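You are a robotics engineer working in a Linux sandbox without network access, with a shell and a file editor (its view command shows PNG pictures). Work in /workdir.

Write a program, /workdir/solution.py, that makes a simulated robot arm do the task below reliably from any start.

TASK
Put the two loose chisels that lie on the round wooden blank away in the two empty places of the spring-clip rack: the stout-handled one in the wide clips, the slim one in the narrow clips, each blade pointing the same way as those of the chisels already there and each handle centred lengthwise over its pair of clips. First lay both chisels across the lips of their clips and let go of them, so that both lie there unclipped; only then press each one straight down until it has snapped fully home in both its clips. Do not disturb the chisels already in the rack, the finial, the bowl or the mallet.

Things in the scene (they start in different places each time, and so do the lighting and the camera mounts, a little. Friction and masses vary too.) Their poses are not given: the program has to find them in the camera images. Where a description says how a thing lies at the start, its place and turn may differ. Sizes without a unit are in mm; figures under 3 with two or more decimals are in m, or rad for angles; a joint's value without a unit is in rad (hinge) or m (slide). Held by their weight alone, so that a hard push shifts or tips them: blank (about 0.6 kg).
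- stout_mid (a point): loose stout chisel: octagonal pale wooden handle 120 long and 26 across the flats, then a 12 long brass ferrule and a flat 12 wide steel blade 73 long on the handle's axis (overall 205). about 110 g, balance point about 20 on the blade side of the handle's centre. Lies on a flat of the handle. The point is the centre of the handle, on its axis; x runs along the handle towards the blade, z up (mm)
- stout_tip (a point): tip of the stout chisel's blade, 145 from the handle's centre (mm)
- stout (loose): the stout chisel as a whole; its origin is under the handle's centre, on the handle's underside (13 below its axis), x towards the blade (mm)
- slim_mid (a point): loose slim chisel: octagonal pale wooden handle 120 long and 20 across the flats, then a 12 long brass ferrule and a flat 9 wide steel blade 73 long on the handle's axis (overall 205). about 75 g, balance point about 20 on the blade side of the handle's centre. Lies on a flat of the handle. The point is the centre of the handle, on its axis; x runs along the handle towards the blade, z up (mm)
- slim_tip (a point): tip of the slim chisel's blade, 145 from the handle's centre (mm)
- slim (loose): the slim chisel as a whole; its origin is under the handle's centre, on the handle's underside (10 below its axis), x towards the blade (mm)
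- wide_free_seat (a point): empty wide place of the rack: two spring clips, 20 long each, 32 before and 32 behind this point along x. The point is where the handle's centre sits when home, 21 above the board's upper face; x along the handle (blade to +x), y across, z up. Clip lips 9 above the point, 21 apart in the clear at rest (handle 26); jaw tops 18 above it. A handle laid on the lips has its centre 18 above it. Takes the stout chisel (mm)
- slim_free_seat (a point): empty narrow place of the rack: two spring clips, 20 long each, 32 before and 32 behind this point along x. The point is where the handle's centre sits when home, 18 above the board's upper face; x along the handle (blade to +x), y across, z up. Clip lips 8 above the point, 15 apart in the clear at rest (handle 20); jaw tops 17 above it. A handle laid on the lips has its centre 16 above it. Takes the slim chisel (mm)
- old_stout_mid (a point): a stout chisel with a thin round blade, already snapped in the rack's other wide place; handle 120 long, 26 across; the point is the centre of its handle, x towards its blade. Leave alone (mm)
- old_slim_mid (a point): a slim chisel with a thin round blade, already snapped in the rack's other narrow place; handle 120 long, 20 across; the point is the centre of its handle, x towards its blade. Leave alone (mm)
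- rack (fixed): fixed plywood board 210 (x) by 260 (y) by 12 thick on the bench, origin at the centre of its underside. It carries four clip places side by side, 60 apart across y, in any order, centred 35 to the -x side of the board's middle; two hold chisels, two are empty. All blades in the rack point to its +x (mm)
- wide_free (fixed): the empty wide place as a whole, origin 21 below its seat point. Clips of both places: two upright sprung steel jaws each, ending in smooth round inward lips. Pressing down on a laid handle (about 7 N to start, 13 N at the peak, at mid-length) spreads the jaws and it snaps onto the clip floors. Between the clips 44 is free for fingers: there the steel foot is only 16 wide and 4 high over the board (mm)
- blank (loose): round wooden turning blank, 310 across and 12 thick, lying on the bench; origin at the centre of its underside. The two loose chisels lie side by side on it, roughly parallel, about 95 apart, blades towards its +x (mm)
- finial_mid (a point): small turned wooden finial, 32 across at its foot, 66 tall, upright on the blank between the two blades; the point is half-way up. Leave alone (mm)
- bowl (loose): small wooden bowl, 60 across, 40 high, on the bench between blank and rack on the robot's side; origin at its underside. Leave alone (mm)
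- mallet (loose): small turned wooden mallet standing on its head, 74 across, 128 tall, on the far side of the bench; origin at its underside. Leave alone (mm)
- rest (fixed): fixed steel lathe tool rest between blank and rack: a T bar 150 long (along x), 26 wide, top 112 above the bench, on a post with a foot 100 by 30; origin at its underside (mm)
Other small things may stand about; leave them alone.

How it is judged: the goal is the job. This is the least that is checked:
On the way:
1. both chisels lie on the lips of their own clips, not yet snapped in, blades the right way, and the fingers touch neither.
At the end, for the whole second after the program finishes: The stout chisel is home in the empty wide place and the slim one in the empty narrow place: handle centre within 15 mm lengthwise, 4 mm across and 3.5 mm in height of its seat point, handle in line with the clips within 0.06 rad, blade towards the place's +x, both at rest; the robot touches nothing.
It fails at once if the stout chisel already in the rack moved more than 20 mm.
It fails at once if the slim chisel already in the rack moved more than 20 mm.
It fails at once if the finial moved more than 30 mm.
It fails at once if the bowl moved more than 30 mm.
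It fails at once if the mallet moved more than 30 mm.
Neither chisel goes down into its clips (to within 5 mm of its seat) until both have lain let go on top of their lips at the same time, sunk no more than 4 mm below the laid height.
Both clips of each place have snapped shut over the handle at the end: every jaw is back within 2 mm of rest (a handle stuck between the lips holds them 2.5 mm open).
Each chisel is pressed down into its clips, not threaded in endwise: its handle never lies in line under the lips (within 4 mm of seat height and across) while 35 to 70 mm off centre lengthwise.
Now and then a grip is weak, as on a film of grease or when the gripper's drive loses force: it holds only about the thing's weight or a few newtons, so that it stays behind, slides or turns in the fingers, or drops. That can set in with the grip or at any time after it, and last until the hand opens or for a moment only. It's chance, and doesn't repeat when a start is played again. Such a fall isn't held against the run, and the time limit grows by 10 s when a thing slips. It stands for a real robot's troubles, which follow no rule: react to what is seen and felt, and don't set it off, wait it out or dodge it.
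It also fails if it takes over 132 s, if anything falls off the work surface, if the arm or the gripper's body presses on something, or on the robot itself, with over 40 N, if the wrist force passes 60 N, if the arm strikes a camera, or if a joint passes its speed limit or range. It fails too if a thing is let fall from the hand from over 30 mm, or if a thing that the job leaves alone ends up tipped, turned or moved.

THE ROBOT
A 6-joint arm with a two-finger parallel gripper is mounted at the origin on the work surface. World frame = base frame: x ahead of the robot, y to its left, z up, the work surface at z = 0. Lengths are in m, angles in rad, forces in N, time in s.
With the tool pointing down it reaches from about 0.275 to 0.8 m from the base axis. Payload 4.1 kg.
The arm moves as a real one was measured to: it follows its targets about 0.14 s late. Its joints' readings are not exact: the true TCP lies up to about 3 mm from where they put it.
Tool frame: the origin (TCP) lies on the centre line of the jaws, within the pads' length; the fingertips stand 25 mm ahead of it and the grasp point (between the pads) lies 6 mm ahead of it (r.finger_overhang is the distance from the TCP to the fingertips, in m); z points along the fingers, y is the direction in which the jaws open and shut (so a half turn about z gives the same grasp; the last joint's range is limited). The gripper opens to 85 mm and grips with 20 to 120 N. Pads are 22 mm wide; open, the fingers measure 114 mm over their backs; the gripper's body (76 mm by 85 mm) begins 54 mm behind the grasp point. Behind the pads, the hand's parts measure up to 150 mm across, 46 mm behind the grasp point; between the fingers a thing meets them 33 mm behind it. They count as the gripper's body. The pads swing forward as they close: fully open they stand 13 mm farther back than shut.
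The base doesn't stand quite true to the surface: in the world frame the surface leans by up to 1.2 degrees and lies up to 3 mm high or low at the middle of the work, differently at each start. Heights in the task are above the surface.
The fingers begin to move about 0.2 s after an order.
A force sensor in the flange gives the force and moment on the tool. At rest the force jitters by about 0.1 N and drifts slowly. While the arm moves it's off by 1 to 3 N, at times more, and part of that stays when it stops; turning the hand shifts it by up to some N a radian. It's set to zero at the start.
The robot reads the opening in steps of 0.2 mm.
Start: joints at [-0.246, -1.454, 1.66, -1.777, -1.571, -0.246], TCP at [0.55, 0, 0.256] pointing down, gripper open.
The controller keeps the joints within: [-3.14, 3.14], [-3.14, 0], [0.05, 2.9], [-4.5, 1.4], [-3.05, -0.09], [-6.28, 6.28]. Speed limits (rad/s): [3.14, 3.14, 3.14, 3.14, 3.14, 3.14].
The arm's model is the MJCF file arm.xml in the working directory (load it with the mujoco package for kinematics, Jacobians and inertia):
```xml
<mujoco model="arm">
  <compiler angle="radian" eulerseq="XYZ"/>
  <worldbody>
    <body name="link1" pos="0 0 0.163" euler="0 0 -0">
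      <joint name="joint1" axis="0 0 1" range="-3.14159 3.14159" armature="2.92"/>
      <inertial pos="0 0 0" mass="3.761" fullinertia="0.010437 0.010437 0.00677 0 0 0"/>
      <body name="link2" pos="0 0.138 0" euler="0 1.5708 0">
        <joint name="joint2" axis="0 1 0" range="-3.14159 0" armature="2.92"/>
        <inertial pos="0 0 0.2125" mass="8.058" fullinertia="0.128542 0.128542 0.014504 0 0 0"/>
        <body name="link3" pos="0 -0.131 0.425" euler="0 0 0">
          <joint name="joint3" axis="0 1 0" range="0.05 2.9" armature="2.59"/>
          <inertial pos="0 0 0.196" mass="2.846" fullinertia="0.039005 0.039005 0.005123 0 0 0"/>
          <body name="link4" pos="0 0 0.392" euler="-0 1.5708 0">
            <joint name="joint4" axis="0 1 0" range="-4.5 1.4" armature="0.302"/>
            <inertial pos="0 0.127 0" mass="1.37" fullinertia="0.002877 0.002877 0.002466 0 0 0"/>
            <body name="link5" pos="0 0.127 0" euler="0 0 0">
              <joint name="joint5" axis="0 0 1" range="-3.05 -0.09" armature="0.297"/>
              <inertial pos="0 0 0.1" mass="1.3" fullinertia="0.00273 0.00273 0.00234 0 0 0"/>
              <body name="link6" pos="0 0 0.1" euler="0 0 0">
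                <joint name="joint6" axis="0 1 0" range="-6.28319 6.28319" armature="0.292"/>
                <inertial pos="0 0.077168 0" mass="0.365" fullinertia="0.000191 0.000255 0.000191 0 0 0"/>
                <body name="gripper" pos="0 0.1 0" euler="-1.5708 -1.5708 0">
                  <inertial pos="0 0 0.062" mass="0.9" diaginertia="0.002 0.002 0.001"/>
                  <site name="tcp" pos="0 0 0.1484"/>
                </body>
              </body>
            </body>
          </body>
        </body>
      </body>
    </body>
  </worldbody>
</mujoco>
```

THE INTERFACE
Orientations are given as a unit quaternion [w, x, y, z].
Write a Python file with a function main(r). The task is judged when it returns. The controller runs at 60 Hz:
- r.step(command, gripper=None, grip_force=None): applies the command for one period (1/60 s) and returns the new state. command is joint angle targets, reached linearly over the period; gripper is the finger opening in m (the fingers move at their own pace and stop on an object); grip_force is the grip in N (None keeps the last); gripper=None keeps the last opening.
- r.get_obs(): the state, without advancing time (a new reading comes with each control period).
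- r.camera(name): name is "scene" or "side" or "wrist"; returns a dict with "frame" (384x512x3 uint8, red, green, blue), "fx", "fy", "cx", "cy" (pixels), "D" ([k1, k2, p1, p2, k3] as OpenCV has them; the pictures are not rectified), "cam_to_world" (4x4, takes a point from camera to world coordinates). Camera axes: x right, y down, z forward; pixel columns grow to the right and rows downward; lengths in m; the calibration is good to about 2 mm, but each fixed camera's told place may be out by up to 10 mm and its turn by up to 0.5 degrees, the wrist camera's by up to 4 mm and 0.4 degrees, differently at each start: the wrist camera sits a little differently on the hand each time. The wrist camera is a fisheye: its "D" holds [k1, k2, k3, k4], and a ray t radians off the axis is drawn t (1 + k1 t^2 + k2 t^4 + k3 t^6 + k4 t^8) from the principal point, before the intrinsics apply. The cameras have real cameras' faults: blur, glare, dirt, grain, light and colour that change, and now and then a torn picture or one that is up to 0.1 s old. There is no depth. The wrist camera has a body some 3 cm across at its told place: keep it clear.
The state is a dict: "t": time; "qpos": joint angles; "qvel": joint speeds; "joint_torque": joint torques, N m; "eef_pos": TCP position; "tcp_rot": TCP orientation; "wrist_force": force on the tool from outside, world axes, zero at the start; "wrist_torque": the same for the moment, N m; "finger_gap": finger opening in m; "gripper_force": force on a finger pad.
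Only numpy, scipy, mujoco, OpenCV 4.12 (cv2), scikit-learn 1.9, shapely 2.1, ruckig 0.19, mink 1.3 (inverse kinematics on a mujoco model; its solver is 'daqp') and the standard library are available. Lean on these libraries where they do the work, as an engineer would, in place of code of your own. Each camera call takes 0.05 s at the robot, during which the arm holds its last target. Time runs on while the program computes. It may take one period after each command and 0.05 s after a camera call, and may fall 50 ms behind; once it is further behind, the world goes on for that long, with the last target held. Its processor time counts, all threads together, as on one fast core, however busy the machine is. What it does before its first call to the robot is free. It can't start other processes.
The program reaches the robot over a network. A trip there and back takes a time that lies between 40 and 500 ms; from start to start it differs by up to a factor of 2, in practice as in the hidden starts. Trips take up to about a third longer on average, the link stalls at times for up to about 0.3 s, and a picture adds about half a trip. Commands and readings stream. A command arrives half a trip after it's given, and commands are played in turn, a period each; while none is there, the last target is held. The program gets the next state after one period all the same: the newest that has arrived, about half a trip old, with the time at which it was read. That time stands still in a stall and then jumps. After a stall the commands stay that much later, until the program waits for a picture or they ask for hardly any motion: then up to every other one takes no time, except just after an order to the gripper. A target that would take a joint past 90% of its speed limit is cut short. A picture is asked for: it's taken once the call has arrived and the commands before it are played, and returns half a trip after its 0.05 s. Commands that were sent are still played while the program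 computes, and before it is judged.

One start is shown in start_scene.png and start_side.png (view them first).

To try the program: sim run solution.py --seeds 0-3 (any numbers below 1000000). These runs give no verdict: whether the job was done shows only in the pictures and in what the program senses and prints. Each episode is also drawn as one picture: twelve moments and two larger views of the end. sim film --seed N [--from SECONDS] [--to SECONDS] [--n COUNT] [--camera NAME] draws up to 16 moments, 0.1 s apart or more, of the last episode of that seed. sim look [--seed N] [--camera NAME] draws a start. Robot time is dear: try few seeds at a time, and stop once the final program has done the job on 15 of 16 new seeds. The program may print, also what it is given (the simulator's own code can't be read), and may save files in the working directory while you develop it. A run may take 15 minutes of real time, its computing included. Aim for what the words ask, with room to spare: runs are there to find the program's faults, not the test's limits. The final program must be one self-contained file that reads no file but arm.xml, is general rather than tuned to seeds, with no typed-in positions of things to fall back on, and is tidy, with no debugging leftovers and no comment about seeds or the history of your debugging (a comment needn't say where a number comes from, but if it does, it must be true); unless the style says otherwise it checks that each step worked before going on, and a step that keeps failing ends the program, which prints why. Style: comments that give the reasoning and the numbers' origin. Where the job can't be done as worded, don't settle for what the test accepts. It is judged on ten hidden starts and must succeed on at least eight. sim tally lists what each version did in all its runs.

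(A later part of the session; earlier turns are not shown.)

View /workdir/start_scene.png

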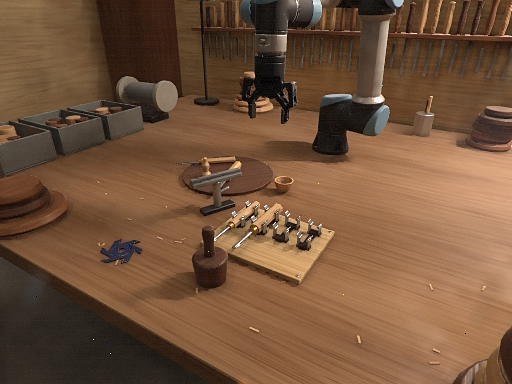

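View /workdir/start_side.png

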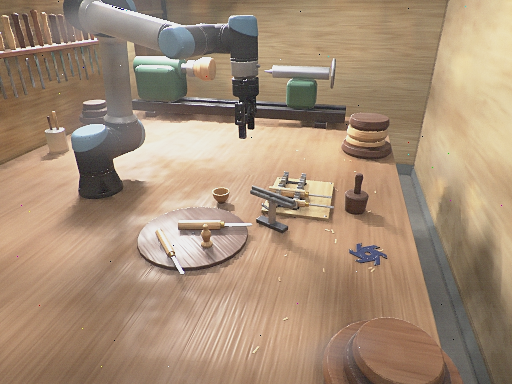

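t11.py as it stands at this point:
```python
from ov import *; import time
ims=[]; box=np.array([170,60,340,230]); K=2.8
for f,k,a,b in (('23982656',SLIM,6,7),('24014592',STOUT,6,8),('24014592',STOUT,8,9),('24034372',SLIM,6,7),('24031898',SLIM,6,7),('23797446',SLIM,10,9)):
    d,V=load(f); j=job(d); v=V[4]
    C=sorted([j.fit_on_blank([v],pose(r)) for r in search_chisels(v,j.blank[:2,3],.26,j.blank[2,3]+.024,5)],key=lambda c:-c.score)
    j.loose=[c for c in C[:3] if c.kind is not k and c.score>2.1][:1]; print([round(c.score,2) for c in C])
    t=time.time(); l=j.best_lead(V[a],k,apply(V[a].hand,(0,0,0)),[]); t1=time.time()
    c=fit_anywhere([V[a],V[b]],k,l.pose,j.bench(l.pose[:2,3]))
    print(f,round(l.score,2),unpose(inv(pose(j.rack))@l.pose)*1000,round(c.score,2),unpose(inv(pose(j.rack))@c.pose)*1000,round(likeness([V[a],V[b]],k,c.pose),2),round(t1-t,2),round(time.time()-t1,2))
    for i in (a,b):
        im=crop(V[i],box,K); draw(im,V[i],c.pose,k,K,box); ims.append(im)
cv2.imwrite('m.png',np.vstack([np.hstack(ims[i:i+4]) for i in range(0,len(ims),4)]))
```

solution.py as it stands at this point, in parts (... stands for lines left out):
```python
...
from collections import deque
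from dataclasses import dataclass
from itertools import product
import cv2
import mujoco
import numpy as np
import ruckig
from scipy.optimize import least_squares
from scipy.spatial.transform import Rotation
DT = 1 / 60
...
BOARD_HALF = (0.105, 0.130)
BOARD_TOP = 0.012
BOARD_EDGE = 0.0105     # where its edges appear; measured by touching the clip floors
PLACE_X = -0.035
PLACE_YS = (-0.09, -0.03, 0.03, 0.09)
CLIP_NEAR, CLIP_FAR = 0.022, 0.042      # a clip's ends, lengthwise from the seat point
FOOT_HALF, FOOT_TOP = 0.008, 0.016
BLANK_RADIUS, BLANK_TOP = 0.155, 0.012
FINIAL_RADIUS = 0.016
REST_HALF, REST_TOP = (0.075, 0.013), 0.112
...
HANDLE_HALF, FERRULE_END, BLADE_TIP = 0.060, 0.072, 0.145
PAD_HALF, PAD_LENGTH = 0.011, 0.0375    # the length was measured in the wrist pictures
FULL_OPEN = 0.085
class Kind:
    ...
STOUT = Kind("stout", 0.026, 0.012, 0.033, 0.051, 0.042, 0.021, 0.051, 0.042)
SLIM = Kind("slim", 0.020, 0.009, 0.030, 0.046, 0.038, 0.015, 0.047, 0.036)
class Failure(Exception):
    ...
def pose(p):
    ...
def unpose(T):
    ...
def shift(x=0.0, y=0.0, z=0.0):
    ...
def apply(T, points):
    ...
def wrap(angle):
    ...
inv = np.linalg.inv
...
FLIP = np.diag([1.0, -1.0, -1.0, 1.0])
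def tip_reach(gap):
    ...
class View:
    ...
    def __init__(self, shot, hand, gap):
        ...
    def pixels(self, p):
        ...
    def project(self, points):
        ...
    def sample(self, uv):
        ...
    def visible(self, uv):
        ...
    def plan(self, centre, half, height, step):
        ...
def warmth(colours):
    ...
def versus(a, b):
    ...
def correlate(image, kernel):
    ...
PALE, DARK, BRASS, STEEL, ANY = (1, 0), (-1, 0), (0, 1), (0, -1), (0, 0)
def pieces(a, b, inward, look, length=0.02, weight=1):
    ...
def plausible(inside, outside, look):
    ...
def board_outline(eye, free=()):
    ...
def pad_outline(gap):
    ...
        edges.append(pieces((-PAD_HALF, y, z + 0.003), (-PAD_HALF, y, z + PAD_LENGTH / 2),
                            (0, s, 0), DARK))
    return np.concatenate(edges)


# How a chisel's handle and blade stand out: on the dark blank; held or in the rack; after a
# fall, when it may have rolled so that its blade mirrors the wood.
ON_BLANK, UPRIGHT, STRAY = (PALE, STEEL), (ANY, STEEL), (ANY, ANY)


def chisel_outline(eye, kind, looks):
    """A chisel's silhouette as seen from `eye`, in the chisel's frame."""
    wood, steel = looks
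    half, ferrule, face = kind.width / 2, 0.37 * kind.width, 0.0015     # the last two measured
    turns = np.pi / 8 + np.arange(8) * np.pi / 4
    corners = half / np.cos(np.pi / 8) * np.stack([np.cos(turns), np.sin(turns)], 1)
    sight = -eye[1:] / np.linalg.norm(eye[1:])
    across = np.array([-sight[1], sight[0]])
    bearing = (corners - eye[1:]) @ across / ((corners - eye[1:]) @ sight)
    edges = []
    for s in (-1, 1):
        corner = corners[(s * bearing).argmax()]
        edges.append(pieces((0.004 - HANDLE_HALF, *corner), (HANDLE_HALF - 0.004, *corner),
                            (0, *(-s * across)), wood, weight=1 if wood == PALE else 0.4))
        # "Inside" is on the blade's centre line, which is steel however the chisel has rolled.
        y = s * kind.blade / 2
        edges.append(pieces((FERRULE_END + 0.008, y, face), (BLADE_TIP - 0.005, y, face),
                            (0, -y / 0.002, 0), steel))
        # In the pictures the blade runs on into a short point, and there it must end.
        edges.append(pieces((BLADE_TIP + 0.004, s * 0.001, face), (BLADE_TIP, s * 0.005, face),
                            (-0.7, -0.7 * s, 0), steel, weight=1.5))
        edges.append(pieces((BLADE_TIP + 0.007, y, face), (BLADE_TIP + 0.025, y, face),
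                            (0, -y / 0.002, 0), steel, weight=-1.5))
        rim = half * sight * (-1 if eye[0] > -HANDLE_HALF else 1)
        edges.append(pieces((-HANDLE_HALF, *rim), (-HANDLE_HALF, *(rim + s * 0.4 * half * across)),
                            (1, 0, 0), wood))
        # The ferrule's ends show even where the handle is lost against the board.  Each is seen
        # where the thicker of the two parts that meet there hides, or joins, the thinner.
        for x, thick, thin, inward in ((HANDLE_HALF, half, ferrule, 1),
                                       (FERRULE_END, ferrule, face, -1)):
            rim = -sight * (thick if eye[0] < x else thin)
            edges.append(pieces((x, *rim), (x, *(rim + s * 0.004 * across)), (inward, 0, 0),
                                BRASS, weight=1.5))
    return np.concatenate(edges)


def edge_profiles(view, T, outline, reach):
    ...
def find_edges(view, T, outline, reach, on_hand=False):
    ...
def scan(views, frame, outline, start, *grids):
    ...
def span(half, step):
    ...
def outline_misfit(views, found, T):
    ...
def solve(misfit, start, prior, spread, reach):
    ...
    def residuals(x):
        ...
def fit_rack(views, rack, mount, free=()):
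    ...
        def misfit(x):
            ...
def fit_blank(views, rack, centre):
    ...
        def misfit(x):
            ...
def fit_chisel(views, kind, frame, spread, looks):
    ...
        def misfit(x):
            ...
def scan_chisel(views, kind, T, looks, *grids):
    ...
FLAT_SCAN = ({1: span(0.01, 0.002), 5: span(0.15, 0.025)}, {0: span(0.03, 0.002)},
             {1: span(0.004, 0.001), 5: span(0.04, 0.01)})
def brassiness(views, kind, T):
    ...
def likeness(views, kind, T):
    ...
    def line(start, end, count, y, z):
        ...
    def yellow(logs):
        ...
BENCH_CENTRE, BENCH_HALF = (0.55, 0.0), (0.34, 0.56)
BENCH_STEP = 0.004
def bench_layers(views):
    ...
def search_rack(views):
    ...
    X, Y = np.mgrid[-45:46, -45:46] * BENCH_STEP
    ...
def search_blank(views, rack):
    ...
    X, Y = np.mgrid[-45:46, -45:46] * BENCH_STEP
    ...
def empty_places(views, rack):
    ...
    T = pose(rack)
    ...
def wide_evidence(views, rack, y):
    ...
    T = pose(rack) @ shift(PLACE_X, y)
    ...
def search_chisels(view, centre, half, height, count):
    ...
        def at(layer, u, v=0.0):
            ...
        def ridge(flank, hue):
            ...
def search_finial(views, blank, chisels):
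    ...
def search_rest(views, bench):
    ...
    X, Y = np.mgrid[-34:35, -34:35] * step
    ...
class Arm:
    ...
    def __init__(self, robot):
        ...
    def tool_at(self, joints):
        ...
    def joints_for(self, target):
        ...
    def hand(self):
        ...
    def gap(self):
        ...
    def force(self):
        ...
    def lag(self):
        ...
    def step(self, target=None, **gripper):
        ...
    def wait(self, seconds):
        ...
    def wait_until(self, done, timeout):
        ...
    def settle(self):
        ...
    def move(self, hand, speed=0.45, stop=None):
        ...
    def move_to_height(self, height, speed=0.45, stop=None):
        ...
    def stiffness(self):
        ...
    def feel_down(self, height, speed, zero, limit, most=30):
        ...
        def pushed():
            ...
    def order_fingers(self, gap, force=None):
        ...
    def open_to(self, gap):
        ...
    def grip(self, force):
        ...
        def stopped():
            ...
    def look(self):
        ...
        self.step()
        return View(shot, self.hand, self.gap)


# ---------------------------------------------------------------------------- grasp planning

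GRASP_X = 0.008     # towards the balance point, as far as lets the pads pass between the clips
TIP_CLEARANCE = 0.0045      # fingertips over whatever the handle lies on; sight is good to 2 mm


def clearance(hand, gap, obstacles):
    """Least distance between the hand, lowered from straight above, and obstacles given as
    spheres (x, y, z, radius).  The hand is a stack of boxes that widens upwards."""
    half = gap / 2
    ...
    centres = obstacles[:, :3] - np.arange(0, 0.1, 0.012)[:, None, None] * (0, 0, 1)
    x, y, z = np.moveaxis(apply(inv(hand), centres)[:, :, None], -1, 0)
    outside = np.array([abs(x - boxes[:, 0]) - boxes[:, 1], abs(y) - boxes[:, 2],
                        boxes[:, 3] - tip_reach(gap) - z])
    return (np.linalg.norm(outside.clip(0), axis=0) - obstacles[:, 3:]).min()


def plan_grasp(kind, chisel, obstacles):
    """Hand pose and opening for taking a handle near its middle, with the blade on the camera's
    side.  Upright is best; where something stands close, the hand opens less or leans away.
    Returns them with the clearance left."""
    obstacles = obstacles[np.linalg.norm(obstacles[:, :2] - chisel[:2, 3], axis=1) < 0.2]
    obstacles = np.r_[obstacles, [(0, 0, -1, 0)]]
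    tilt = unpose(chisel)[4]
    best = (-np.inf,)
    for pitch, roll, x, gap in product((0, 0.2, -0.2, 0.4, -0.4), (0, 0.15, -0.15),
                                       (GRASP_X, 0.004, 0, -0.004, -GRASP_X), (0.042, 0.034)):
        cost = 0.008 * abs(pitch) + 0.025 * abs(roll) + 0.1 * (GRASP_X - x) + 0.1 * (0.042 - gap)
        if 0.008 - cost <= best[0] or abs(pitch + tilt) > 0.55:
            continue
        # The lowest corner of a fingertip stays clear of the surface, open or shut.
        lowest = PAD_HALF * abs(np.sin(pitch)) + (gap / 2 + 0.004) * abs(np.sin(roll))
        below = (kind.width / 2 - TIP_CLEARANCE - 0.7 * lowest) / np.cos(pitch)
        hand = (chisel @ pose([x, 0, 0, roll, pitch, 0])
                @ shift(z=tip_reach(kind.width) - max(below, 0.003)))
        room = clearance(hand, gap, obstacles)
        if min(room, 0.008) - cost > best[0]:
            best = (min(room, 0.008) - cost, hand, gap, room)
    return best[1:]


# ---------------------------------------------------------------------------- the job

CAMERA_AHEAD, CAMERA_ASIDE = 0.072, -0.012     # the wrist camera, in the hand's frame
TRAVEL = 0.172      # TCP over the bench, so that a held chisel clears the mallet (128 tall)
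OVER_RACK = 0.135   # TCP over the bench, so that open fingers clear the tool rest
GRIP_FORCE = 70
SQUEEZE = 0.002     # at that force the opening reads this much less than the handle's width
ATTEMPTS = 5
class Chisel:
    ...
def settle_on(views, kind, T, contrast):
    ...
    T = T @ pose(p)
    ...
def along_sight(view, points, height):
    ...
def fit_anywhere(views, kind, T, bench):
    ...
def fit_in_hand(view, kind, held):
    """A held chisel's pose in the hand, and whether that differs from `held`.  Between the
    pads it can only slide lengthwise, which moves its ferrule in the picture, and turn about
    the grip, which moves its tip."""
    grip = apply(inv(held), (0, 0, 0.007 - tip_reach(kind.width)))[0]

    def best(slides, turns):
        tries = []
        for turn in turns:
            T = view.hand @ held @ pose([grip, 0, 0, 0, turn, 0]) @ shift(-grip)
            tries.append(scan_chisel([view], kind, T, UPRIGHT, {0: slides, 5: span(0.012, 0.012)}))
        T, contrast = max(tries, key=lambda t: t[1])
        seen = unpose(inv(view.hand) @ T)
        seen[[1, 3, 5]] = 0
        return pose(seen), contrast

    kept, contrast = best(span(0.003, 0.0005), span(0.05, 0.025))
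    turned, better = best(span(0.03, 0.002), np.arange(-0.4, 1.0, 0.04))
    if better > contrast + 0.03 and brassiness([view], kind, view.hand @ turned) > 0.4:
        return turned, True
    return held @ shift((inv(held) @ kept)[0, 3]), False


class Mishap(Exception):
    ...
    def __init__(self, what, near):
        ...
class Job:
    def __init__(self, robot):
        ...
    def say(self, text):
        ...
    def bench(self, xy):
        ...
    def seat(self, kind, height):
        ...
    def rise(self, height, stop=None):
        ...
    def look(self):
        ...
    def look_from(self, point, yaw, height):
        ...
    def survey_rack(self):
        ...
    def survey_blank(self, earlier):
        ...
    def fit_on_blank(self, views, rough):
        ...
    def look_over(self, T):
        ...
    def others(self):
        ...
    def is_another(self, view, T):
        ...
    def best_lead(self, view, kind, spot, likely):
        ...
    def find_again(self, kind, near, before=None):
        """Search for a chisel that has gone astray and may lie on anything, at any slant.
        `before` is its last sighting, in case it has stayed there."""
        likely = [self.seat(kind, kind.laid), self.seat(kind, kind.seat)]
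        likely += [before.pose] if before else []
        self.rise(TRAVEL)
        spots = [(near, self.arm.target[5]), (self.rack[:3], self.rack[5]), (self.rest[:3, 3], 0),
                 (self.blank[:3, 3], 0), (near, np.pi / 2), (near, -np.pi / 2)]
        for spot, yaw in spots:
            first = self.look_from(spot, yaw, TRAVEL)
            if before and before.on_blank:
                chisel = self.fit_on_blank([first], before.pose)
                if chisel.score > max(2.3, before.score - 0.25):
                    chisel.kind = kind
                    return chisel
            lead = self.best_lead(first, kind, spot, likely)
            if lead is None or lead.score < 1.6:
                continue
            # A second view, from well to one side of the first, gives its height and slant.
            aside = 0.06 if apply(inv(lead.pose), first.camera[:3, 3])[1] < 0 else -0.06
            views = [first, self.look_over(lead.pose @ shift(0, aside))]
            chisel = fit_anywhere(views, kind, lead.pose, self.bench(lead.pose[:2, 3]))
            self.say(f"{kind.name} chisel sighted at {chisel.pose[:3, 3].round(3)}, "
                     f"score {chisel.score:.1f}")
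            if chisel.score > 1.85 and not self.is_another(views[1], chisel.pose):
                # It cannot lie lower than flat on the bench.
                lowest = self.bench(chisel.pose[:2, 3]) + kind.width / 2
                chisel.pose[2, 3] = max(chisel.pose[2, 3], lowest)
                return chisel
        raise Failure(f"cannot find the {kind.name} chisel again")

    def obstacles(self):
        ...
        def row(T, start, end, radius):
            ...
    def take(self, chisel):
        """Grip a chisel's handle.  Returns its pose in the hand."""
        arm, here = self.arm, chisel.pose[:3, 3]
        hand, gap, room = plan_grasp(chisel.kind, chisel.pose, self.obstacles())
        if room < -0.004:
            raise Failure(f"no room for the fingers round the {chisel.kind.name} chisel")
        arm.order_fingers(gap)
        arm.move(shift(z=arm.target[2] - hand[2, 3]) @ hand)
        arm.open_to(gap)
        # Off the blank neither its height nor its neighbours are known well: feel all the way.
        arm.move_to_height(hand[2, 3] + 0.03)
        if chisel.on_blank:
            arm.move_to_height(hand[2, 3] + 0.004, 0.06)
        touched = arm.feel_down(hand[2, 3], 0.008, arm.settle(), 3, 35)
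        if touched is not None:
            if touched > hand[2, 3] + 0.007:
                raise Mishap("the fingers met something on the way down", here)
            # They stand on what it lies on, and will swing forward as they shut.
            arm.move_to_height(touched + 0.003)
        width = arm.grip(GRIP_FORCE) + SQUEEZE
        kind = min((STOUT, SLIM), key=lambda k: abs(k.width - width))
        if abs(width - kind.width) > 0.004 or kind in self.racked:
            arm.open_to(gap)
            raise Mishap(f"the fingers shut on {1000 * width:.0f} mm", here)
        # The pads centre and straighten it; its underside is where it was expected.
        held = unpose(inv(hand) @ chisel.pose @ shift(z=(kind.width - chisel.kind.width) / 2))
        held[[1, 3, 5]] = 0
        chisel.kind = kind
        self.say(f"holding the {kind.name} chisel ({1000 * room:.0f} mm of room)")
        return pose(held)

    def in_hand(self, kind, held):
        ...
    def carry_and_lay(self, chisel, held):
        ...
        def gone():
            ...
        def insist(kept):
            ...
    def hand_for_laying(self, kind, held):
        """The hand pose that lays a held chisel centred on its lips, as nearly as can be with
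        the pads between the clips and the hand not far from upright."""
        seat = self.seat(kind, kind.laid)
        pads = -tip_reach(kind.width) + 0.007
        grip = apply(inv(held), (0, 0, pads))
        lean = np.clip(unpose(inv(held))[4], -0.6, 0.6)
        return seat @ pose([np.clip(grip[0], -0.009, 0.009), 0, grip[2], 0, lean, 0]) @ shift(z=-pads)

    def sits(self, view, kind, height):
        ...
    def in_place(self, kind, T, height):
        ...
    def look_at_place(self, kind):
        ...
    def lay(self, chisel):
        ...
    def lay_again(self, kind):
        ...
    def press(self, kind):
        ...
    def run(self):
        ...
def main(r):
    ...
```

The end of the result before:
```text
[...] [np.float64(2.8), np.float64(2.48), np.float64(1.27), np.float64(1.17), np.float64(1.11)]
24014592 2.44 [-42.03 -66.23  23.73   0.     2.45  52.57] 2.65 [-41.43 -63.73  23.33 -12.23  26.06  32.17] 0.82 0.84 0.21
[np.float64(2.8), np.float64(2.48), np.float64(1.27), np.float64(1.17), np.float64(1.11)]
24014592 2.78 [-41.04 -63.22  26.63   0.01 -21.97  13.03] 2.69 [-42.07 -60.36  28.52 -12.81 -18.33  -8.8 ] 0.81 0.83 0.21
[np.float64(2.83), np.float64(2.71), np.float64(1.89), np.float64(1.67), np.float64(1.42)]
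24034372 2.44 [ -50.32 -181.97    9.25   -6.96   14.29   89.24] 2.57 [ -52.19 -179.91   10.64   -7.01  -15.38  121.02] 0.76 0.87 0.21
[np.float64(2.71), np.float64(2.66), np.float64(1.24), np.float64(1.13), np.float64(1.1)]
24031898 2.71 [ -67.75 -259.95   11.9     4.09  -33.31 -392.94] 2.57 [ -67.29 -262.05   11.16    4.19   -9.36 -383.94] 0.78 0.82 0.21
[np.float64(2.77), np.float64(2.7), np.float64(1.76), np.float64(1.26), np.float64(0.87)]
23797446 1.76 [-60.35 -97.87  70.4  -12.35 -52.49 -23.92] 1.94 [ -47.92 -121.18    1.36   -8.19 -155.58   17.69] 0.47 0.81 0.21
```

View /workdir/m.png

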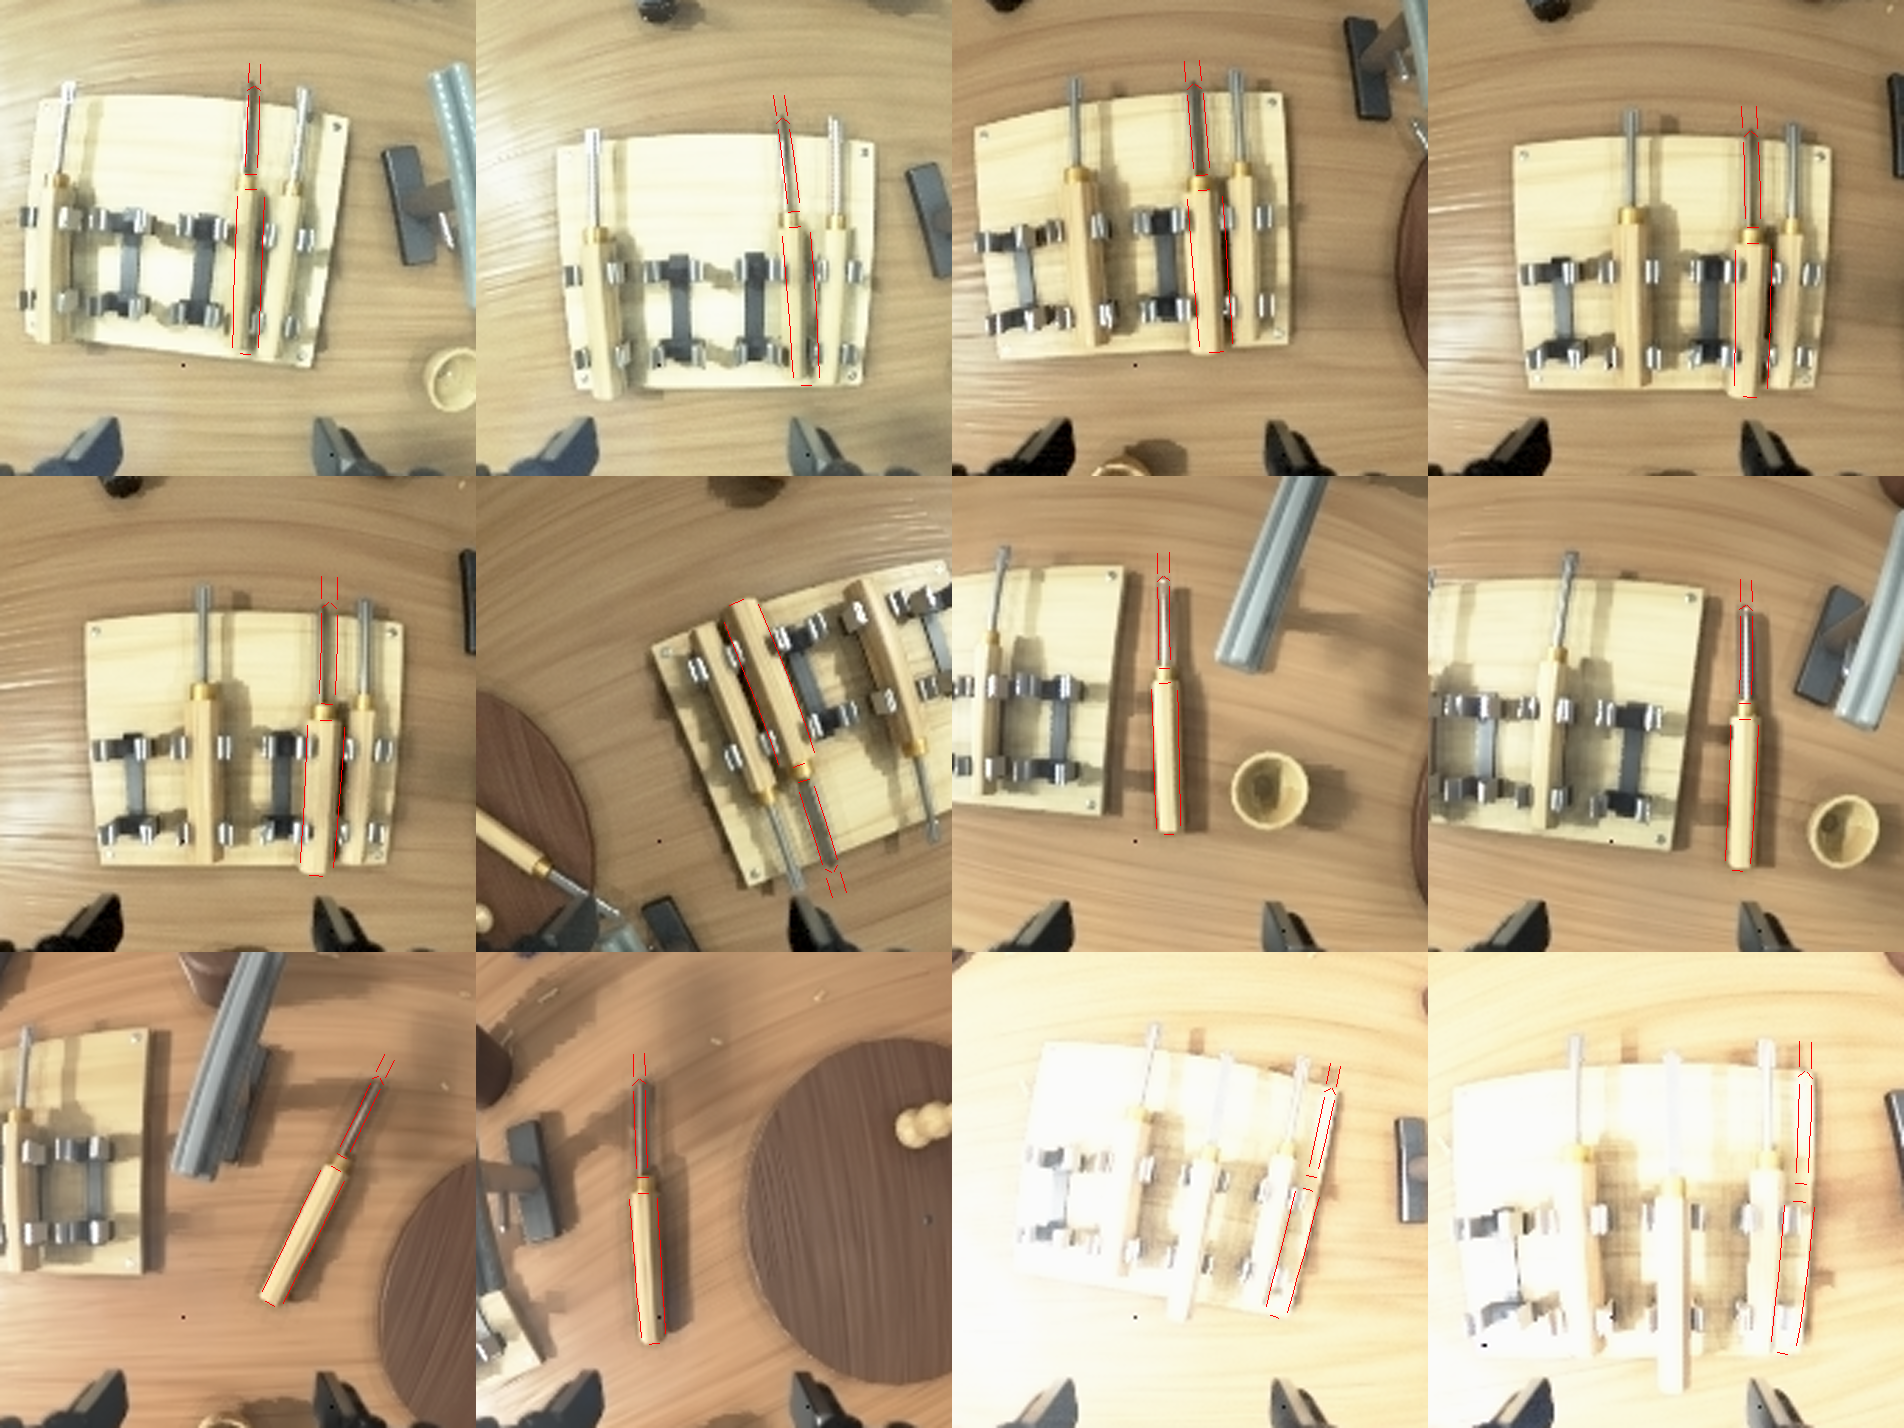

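```bash
cd /workdir; python - <<'E'
s=open('part1.py').read()
s=s.replace("(PALE, STEEL), (ANY, STEEL), (ANY, ANY)","(PALE, STEEL), (ANY, STEEL), (PALE, ANY)").replace("weight=1 if wood == PALE else 0.4","weight=1 if looks == ON_BLANK else 0.4")
open('part1.py','w').write(s)
s=open('part3.py').read()
a=s.index('def plan_grasp('); b=s.index('# ---------------------------------------------------------------------------- the job')
s=s[:a]+'''MID_HANDLE = (GRASP_X, 0.004, 0, -0.004, -GRASP_X)      # grips from which it can be laid
ELSEWHERE = (0.02, 0.03, 0.045, -0.015, -0.025, -0.035, -0.048, 0.095, 0.11)


def plan_grasp(kind, chisel, obstacles, grips):
    """Hand pose and opening for taking a chisel at one of `grips` along it, with the blade on
    the camera's side.  Upright and near the balance point is best; where something stands
    close, the hand opens less or leans away.  Also returns the clearance left."""
    near = np.linalg.norm(obstacles[:, :2] - apply(chisel, (0.03, 0, 0))[:2], axis=1) < 0.2
    obstacles = np.r_[obstacles[near], [(0, 0, -1, 0)]]
    tilt, enough = unpose(chisel)[4], 0.008
    best = (-np.inf,)
    for pitch, roll, x, tight in product((0, 0.2, -0.2, 0.4, -0.4), (0, 0.15, -0.15), grips, (0, 1)):
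        cost = 0.008 * abs(pitch) + 0.025 * abs(roll) + 0.05 * abs(GRASP_X - x) + 0.001 * tight
        if enough - cost <= best[0] or abs(pitch + tilt) > max(0.55, abs(tilt) - 0.39):
            continue
        # The stout handle passes with 8 mm to spare on each side, or with 4.
        gap = (0.042, 0.034)[tight] if x < HANDLE_HALF else (0.028, 0.021)[tight]
        # A leaning hand stands higher, as one corner of a fingertip comes down first.
        corner = PAD_HALF * abs(np.sin(pitch)) + gap / 2 * abs(np.sin(roll))
        below = max(0.003, (kind.width / 2 - TIP_CLEARANCE - corner) / np.cos(pitch))
        hand = chisel @ pose([x, 0, 0, roll, pitch, 0]) @ shift(z=tip_reach(kind.width) - below)
        room = clearance(hand, gap, obstacles)
        if min(room, enough) - cost > best[0]:
            best = (min(room, enough) - cost, hand, gap, room)
    return best[1:]


def room_beside(kind, chisel, obstacles):
    """Least distance, seen from above, between a chisel and the obstacles."""
    xs = np.linspace(-HANDLE_HALF, BLADE_TIP, 21)
    axis = apply(chisel, xs[:, None] * (1, 0, 0))
    apart = np.linalg.norm(axis[:, None, :2] - obstacles[:, :2], axis=-1) - obstacles[:, 3]
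    return (apart - np.where(xs < FERRULE_END, kind.width, kind.blade)[:, None] / 2).min(initial=1)


def way_out(kind, chisel, hand, gap, obstacles):
    """How far a chisel must be drawn along its length before it can be lifted, as when it lies
    under the rest's bar or under the flared tops of two places' jaws."""
    overhead = obstacles[obstacles[:, 2] > chisel[2, 3] + 0.008]
    for slide in (0, 0.04, -0.04, 0.08, -0.08, 0.12, -0.12):
        path = [shift(*(u * slide * chisel[:3, 0])) for u in np.linspace(0, 1, 7)]
        if (room_beside(kind, path[-1] @ chisel, overhead) > 0.003
                and all(clearance(step @ hand, gap, obstacles) > -0.002 for step in path)):
            return slide
    return 0


def grip_along(kind, held):
    """Where the middle of the pads' grip lies in a held chisel's frame."""
    return apply(inv(held), (0, 0, PADS_GRIP - tip_reach(kind.width)))


'''+s[b:]
s=s.replace("TIP_CLEARANCE = 0.0045 ","PADS_GRIP = 0.007   # the handle's axis lies about this far behind the fingertips\nTIP_CLEARANCE = 0.0045 ")
s=s.replace("apply(inv(held), (0, 0, 0.007 - tip_reach(kind.width)))[0]","grip_along(kind, held)[0]")
a=s.index('        pads = -tip_reach(kind.width) + 0.007'); b=s.index('    def sits(')
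s=s[:a]+'''        x, _, z = grip_along(kind, held)
        lean = np.clip(unpose(inv(held))[4], -0.6, 0.6)
        return (seat @ pose([np.clip(x, -0.009, 0.009), 0, z, 0, lean, 0])
                @ shift(z=tip_reach(kind.width) - PADS_GRIP))

'''+s[b:]
a=s.index('    def take('); b=s.index('        width = arm.grip(')
s=s[:a]+'''    def reach(self, chisel, hand, gap):
        """Bring the open fingers down round a chisel."""
        arm = self.arm
        arm.order_fingers(gap)
        arm.move(shift(z=arm.target[2] - hand[2, 3]) @ hand)
        arm.open_to(gap)
        # Off the blank neither its height nor its neighbours are known well: feel all the way.
        arm.move_to_height(hand[2, 3] + 0.03)
        if chisel.on_blank:
            arm.move_to_height(hand[2, 3] + 0.004, 0.06)
        touched = arm.feel_down(hand[2, 3], 0.008, arm.settle(), 3, 40)
        if touched is not None:
            if touched > hand[2, 3] + 0.007:
                raise Mishap("the fingers met something on the way down", chisel.pose[:3, 3])
            # They stand on what it lies on, and will swing forward as they shut.
            arm.move_to_height(touched + 0.003)

    def draw_out(self, chisel, slide):
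        """Slide the gripped chisel lengthwise, just off whatever it lies on."""
        arm = self.arm
        zero = arm.settle()
        goal = shift(*(slide * chisel.pose[:3, 0] + (0, 0, 0.002))) @ arm.hand
        if not arm.move(goal, 0.04, lambda: np.linalg.norm(arm.force - zero) > 15):
            arm.order_fingers(arm.gap + 0.012)
            arm.move(shift(*(arm.state["eef_pos"] - arm.target[:3])) @ arm.hand)
            arm.open_to(arm.gap + 0.012)
            raise Mishap("it is stuck", arm.target[:3])

    def fetch(self, chisel, obstacles):
        """Move a chisel that cannot be taken by the middle of its handle to the most open part
        of the blank, holding it wherever there is room."""
        arm, kind = self.arm, chisel.kind
        hand, gap, room = plan_grasp(kind, chisel.pose, obstacles, MID_HANDLE + ELSEWHERE)
        if room < -0.003:
            raise Failure(f"no room for the fingers round the {kind.name} chisel")
        slide = 0 if self.in_a_place(chisel) else way_out(kind, chisel.pose, hand, gap, obstacles)
        spots = [self.blank @ pose([x, y, BLANK_TOP + kind.width / 2, 0, 0, yaw]) @ shift(-0.04)
                 for x, y, yaw in product(span(0.06, 0.03), span(0.06, 0.03), span(2.6, 0.52))]
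        spot = max(spots, key=lambda T: min(0.08, room_beside(kind, T, obstacles))
                   - 0.002 * abs(unpose(T)[5]))
        self.reach(chisel, hand, gap)
        arm.grip(GRIP_FORCE)
        if slide:
            self.draw_out(chisel, slide)
        arm.move_to_height(arm.target[2] + 0.03, 0.05)
        self.rise(TRAVEL)
        hand = spot @ inv(chisel.pose) @ hand
        arm.move(shift(z=arm.target[2] - hand[2, 3]) @ hand)
        arm.move_to_height(hand[2, 3] + 0.012, 0.15)
        touched = arm.feel_down(hand[2, 3] - 0.002, 0.006, arm.settle(), 3)
        if touched is not None:
            arm.move_to_height(touched + 0.001)
        arm.open_to(gap)
        chisel.pose, chisel.on_blank = spot, True
        raise Mishap("it was hemmed in, so it has been moved to the blank", spot[:3, 3])

    def in_a_place(self, chisel):
        """Whether a stray chisel lies in line in one of the places.  From there it is lifted
        straight out: drawn lengthwise it would be threaded through the clips."""
        _, y, _, _, _, yaw = unpose(inv(pose(self.rack)) @ chisel.pose)
        return abs(np.sin(yaw)) < 0.1 and any(abs(y - p) < 0.008 for p in self.place.values())

    def take(self, chisel):
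        """Grip the middle of a chisel's handle.  Returns its pose in the hand."""
        arm, here, obstacles = self.arm, chisel.pose[:3, 3], self.obstacles()
        hand, gap, room = plan_grasp(chisel.kind, chisel.pose, obstacles, MID_HANDLE)
        if room < 0 or not (chisel.on_blank or self.in_a_place(chisel)
                            or way_out(chisel.kind, chisel.pose, hand, gap, obstacles) == 0):
            self.fetch(chisel, obstacles)
        self.reach(chisel, hand, gap)
'''+s[b:]
s=s.replace("if chisel.score > max(2.3, before.score - 0.25):","if chisel.score > 2.3:")
s=s.replace("lead.score < 1.6","lead.score < 1.7").replace("chisel.score > 1.85 and","chisel.score > 2.1 and")
open('part3.py','w').write(s)
E
cat part1.py part2.py part3.py > solution.py; python t11.py | grep -v float
```

```text
23982656 1.87 [-34.3  -58.57  37.16  -0.    -7.76  23.82] 1.7 [-32.99 -56.29  30.49  -5.19 132.65  -8.3 ] 0.39 0.87 0.22
24014592 2.76 [-42.01 -59.04  25.61  -0.     7.05  -4.82] 2.65 [-42.24 -59.28  25.59 -12.8  -14.78  -7.68] 0.84 0.95 0.25
24014592 2.03 [-41.36 -53.88  23.56   0.    -1.53 -19.7 ] 2.63 [-42.81 -60.14  27.35 -12.85 -21.23 -10.28] 0.81 0.93 0.22
24034372 2.44 [ -50.32 -181.97    9.25   -6.96   14.29   89.24] 2.57 [ -52.19 -179.91   10.64   -7.01  -15.38  121.02] 0.76 1.01 0.25
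24031898 2.71 [ -67.75 -259.95   11.9     4.09  -33.31 -392.94] 2.57 [ -67.29 -262.05   11.16    4.19   -9.36 -383.94] 0.78 0.88 0.22
23797446 1.84 [ -52.5  -114.07   25.71   -0.    -43.8   -12.05] 2.0 [ -48.69 -120.1     8.32  -11.89 -253.31   72.47] 0.51 0.85 0.21
```

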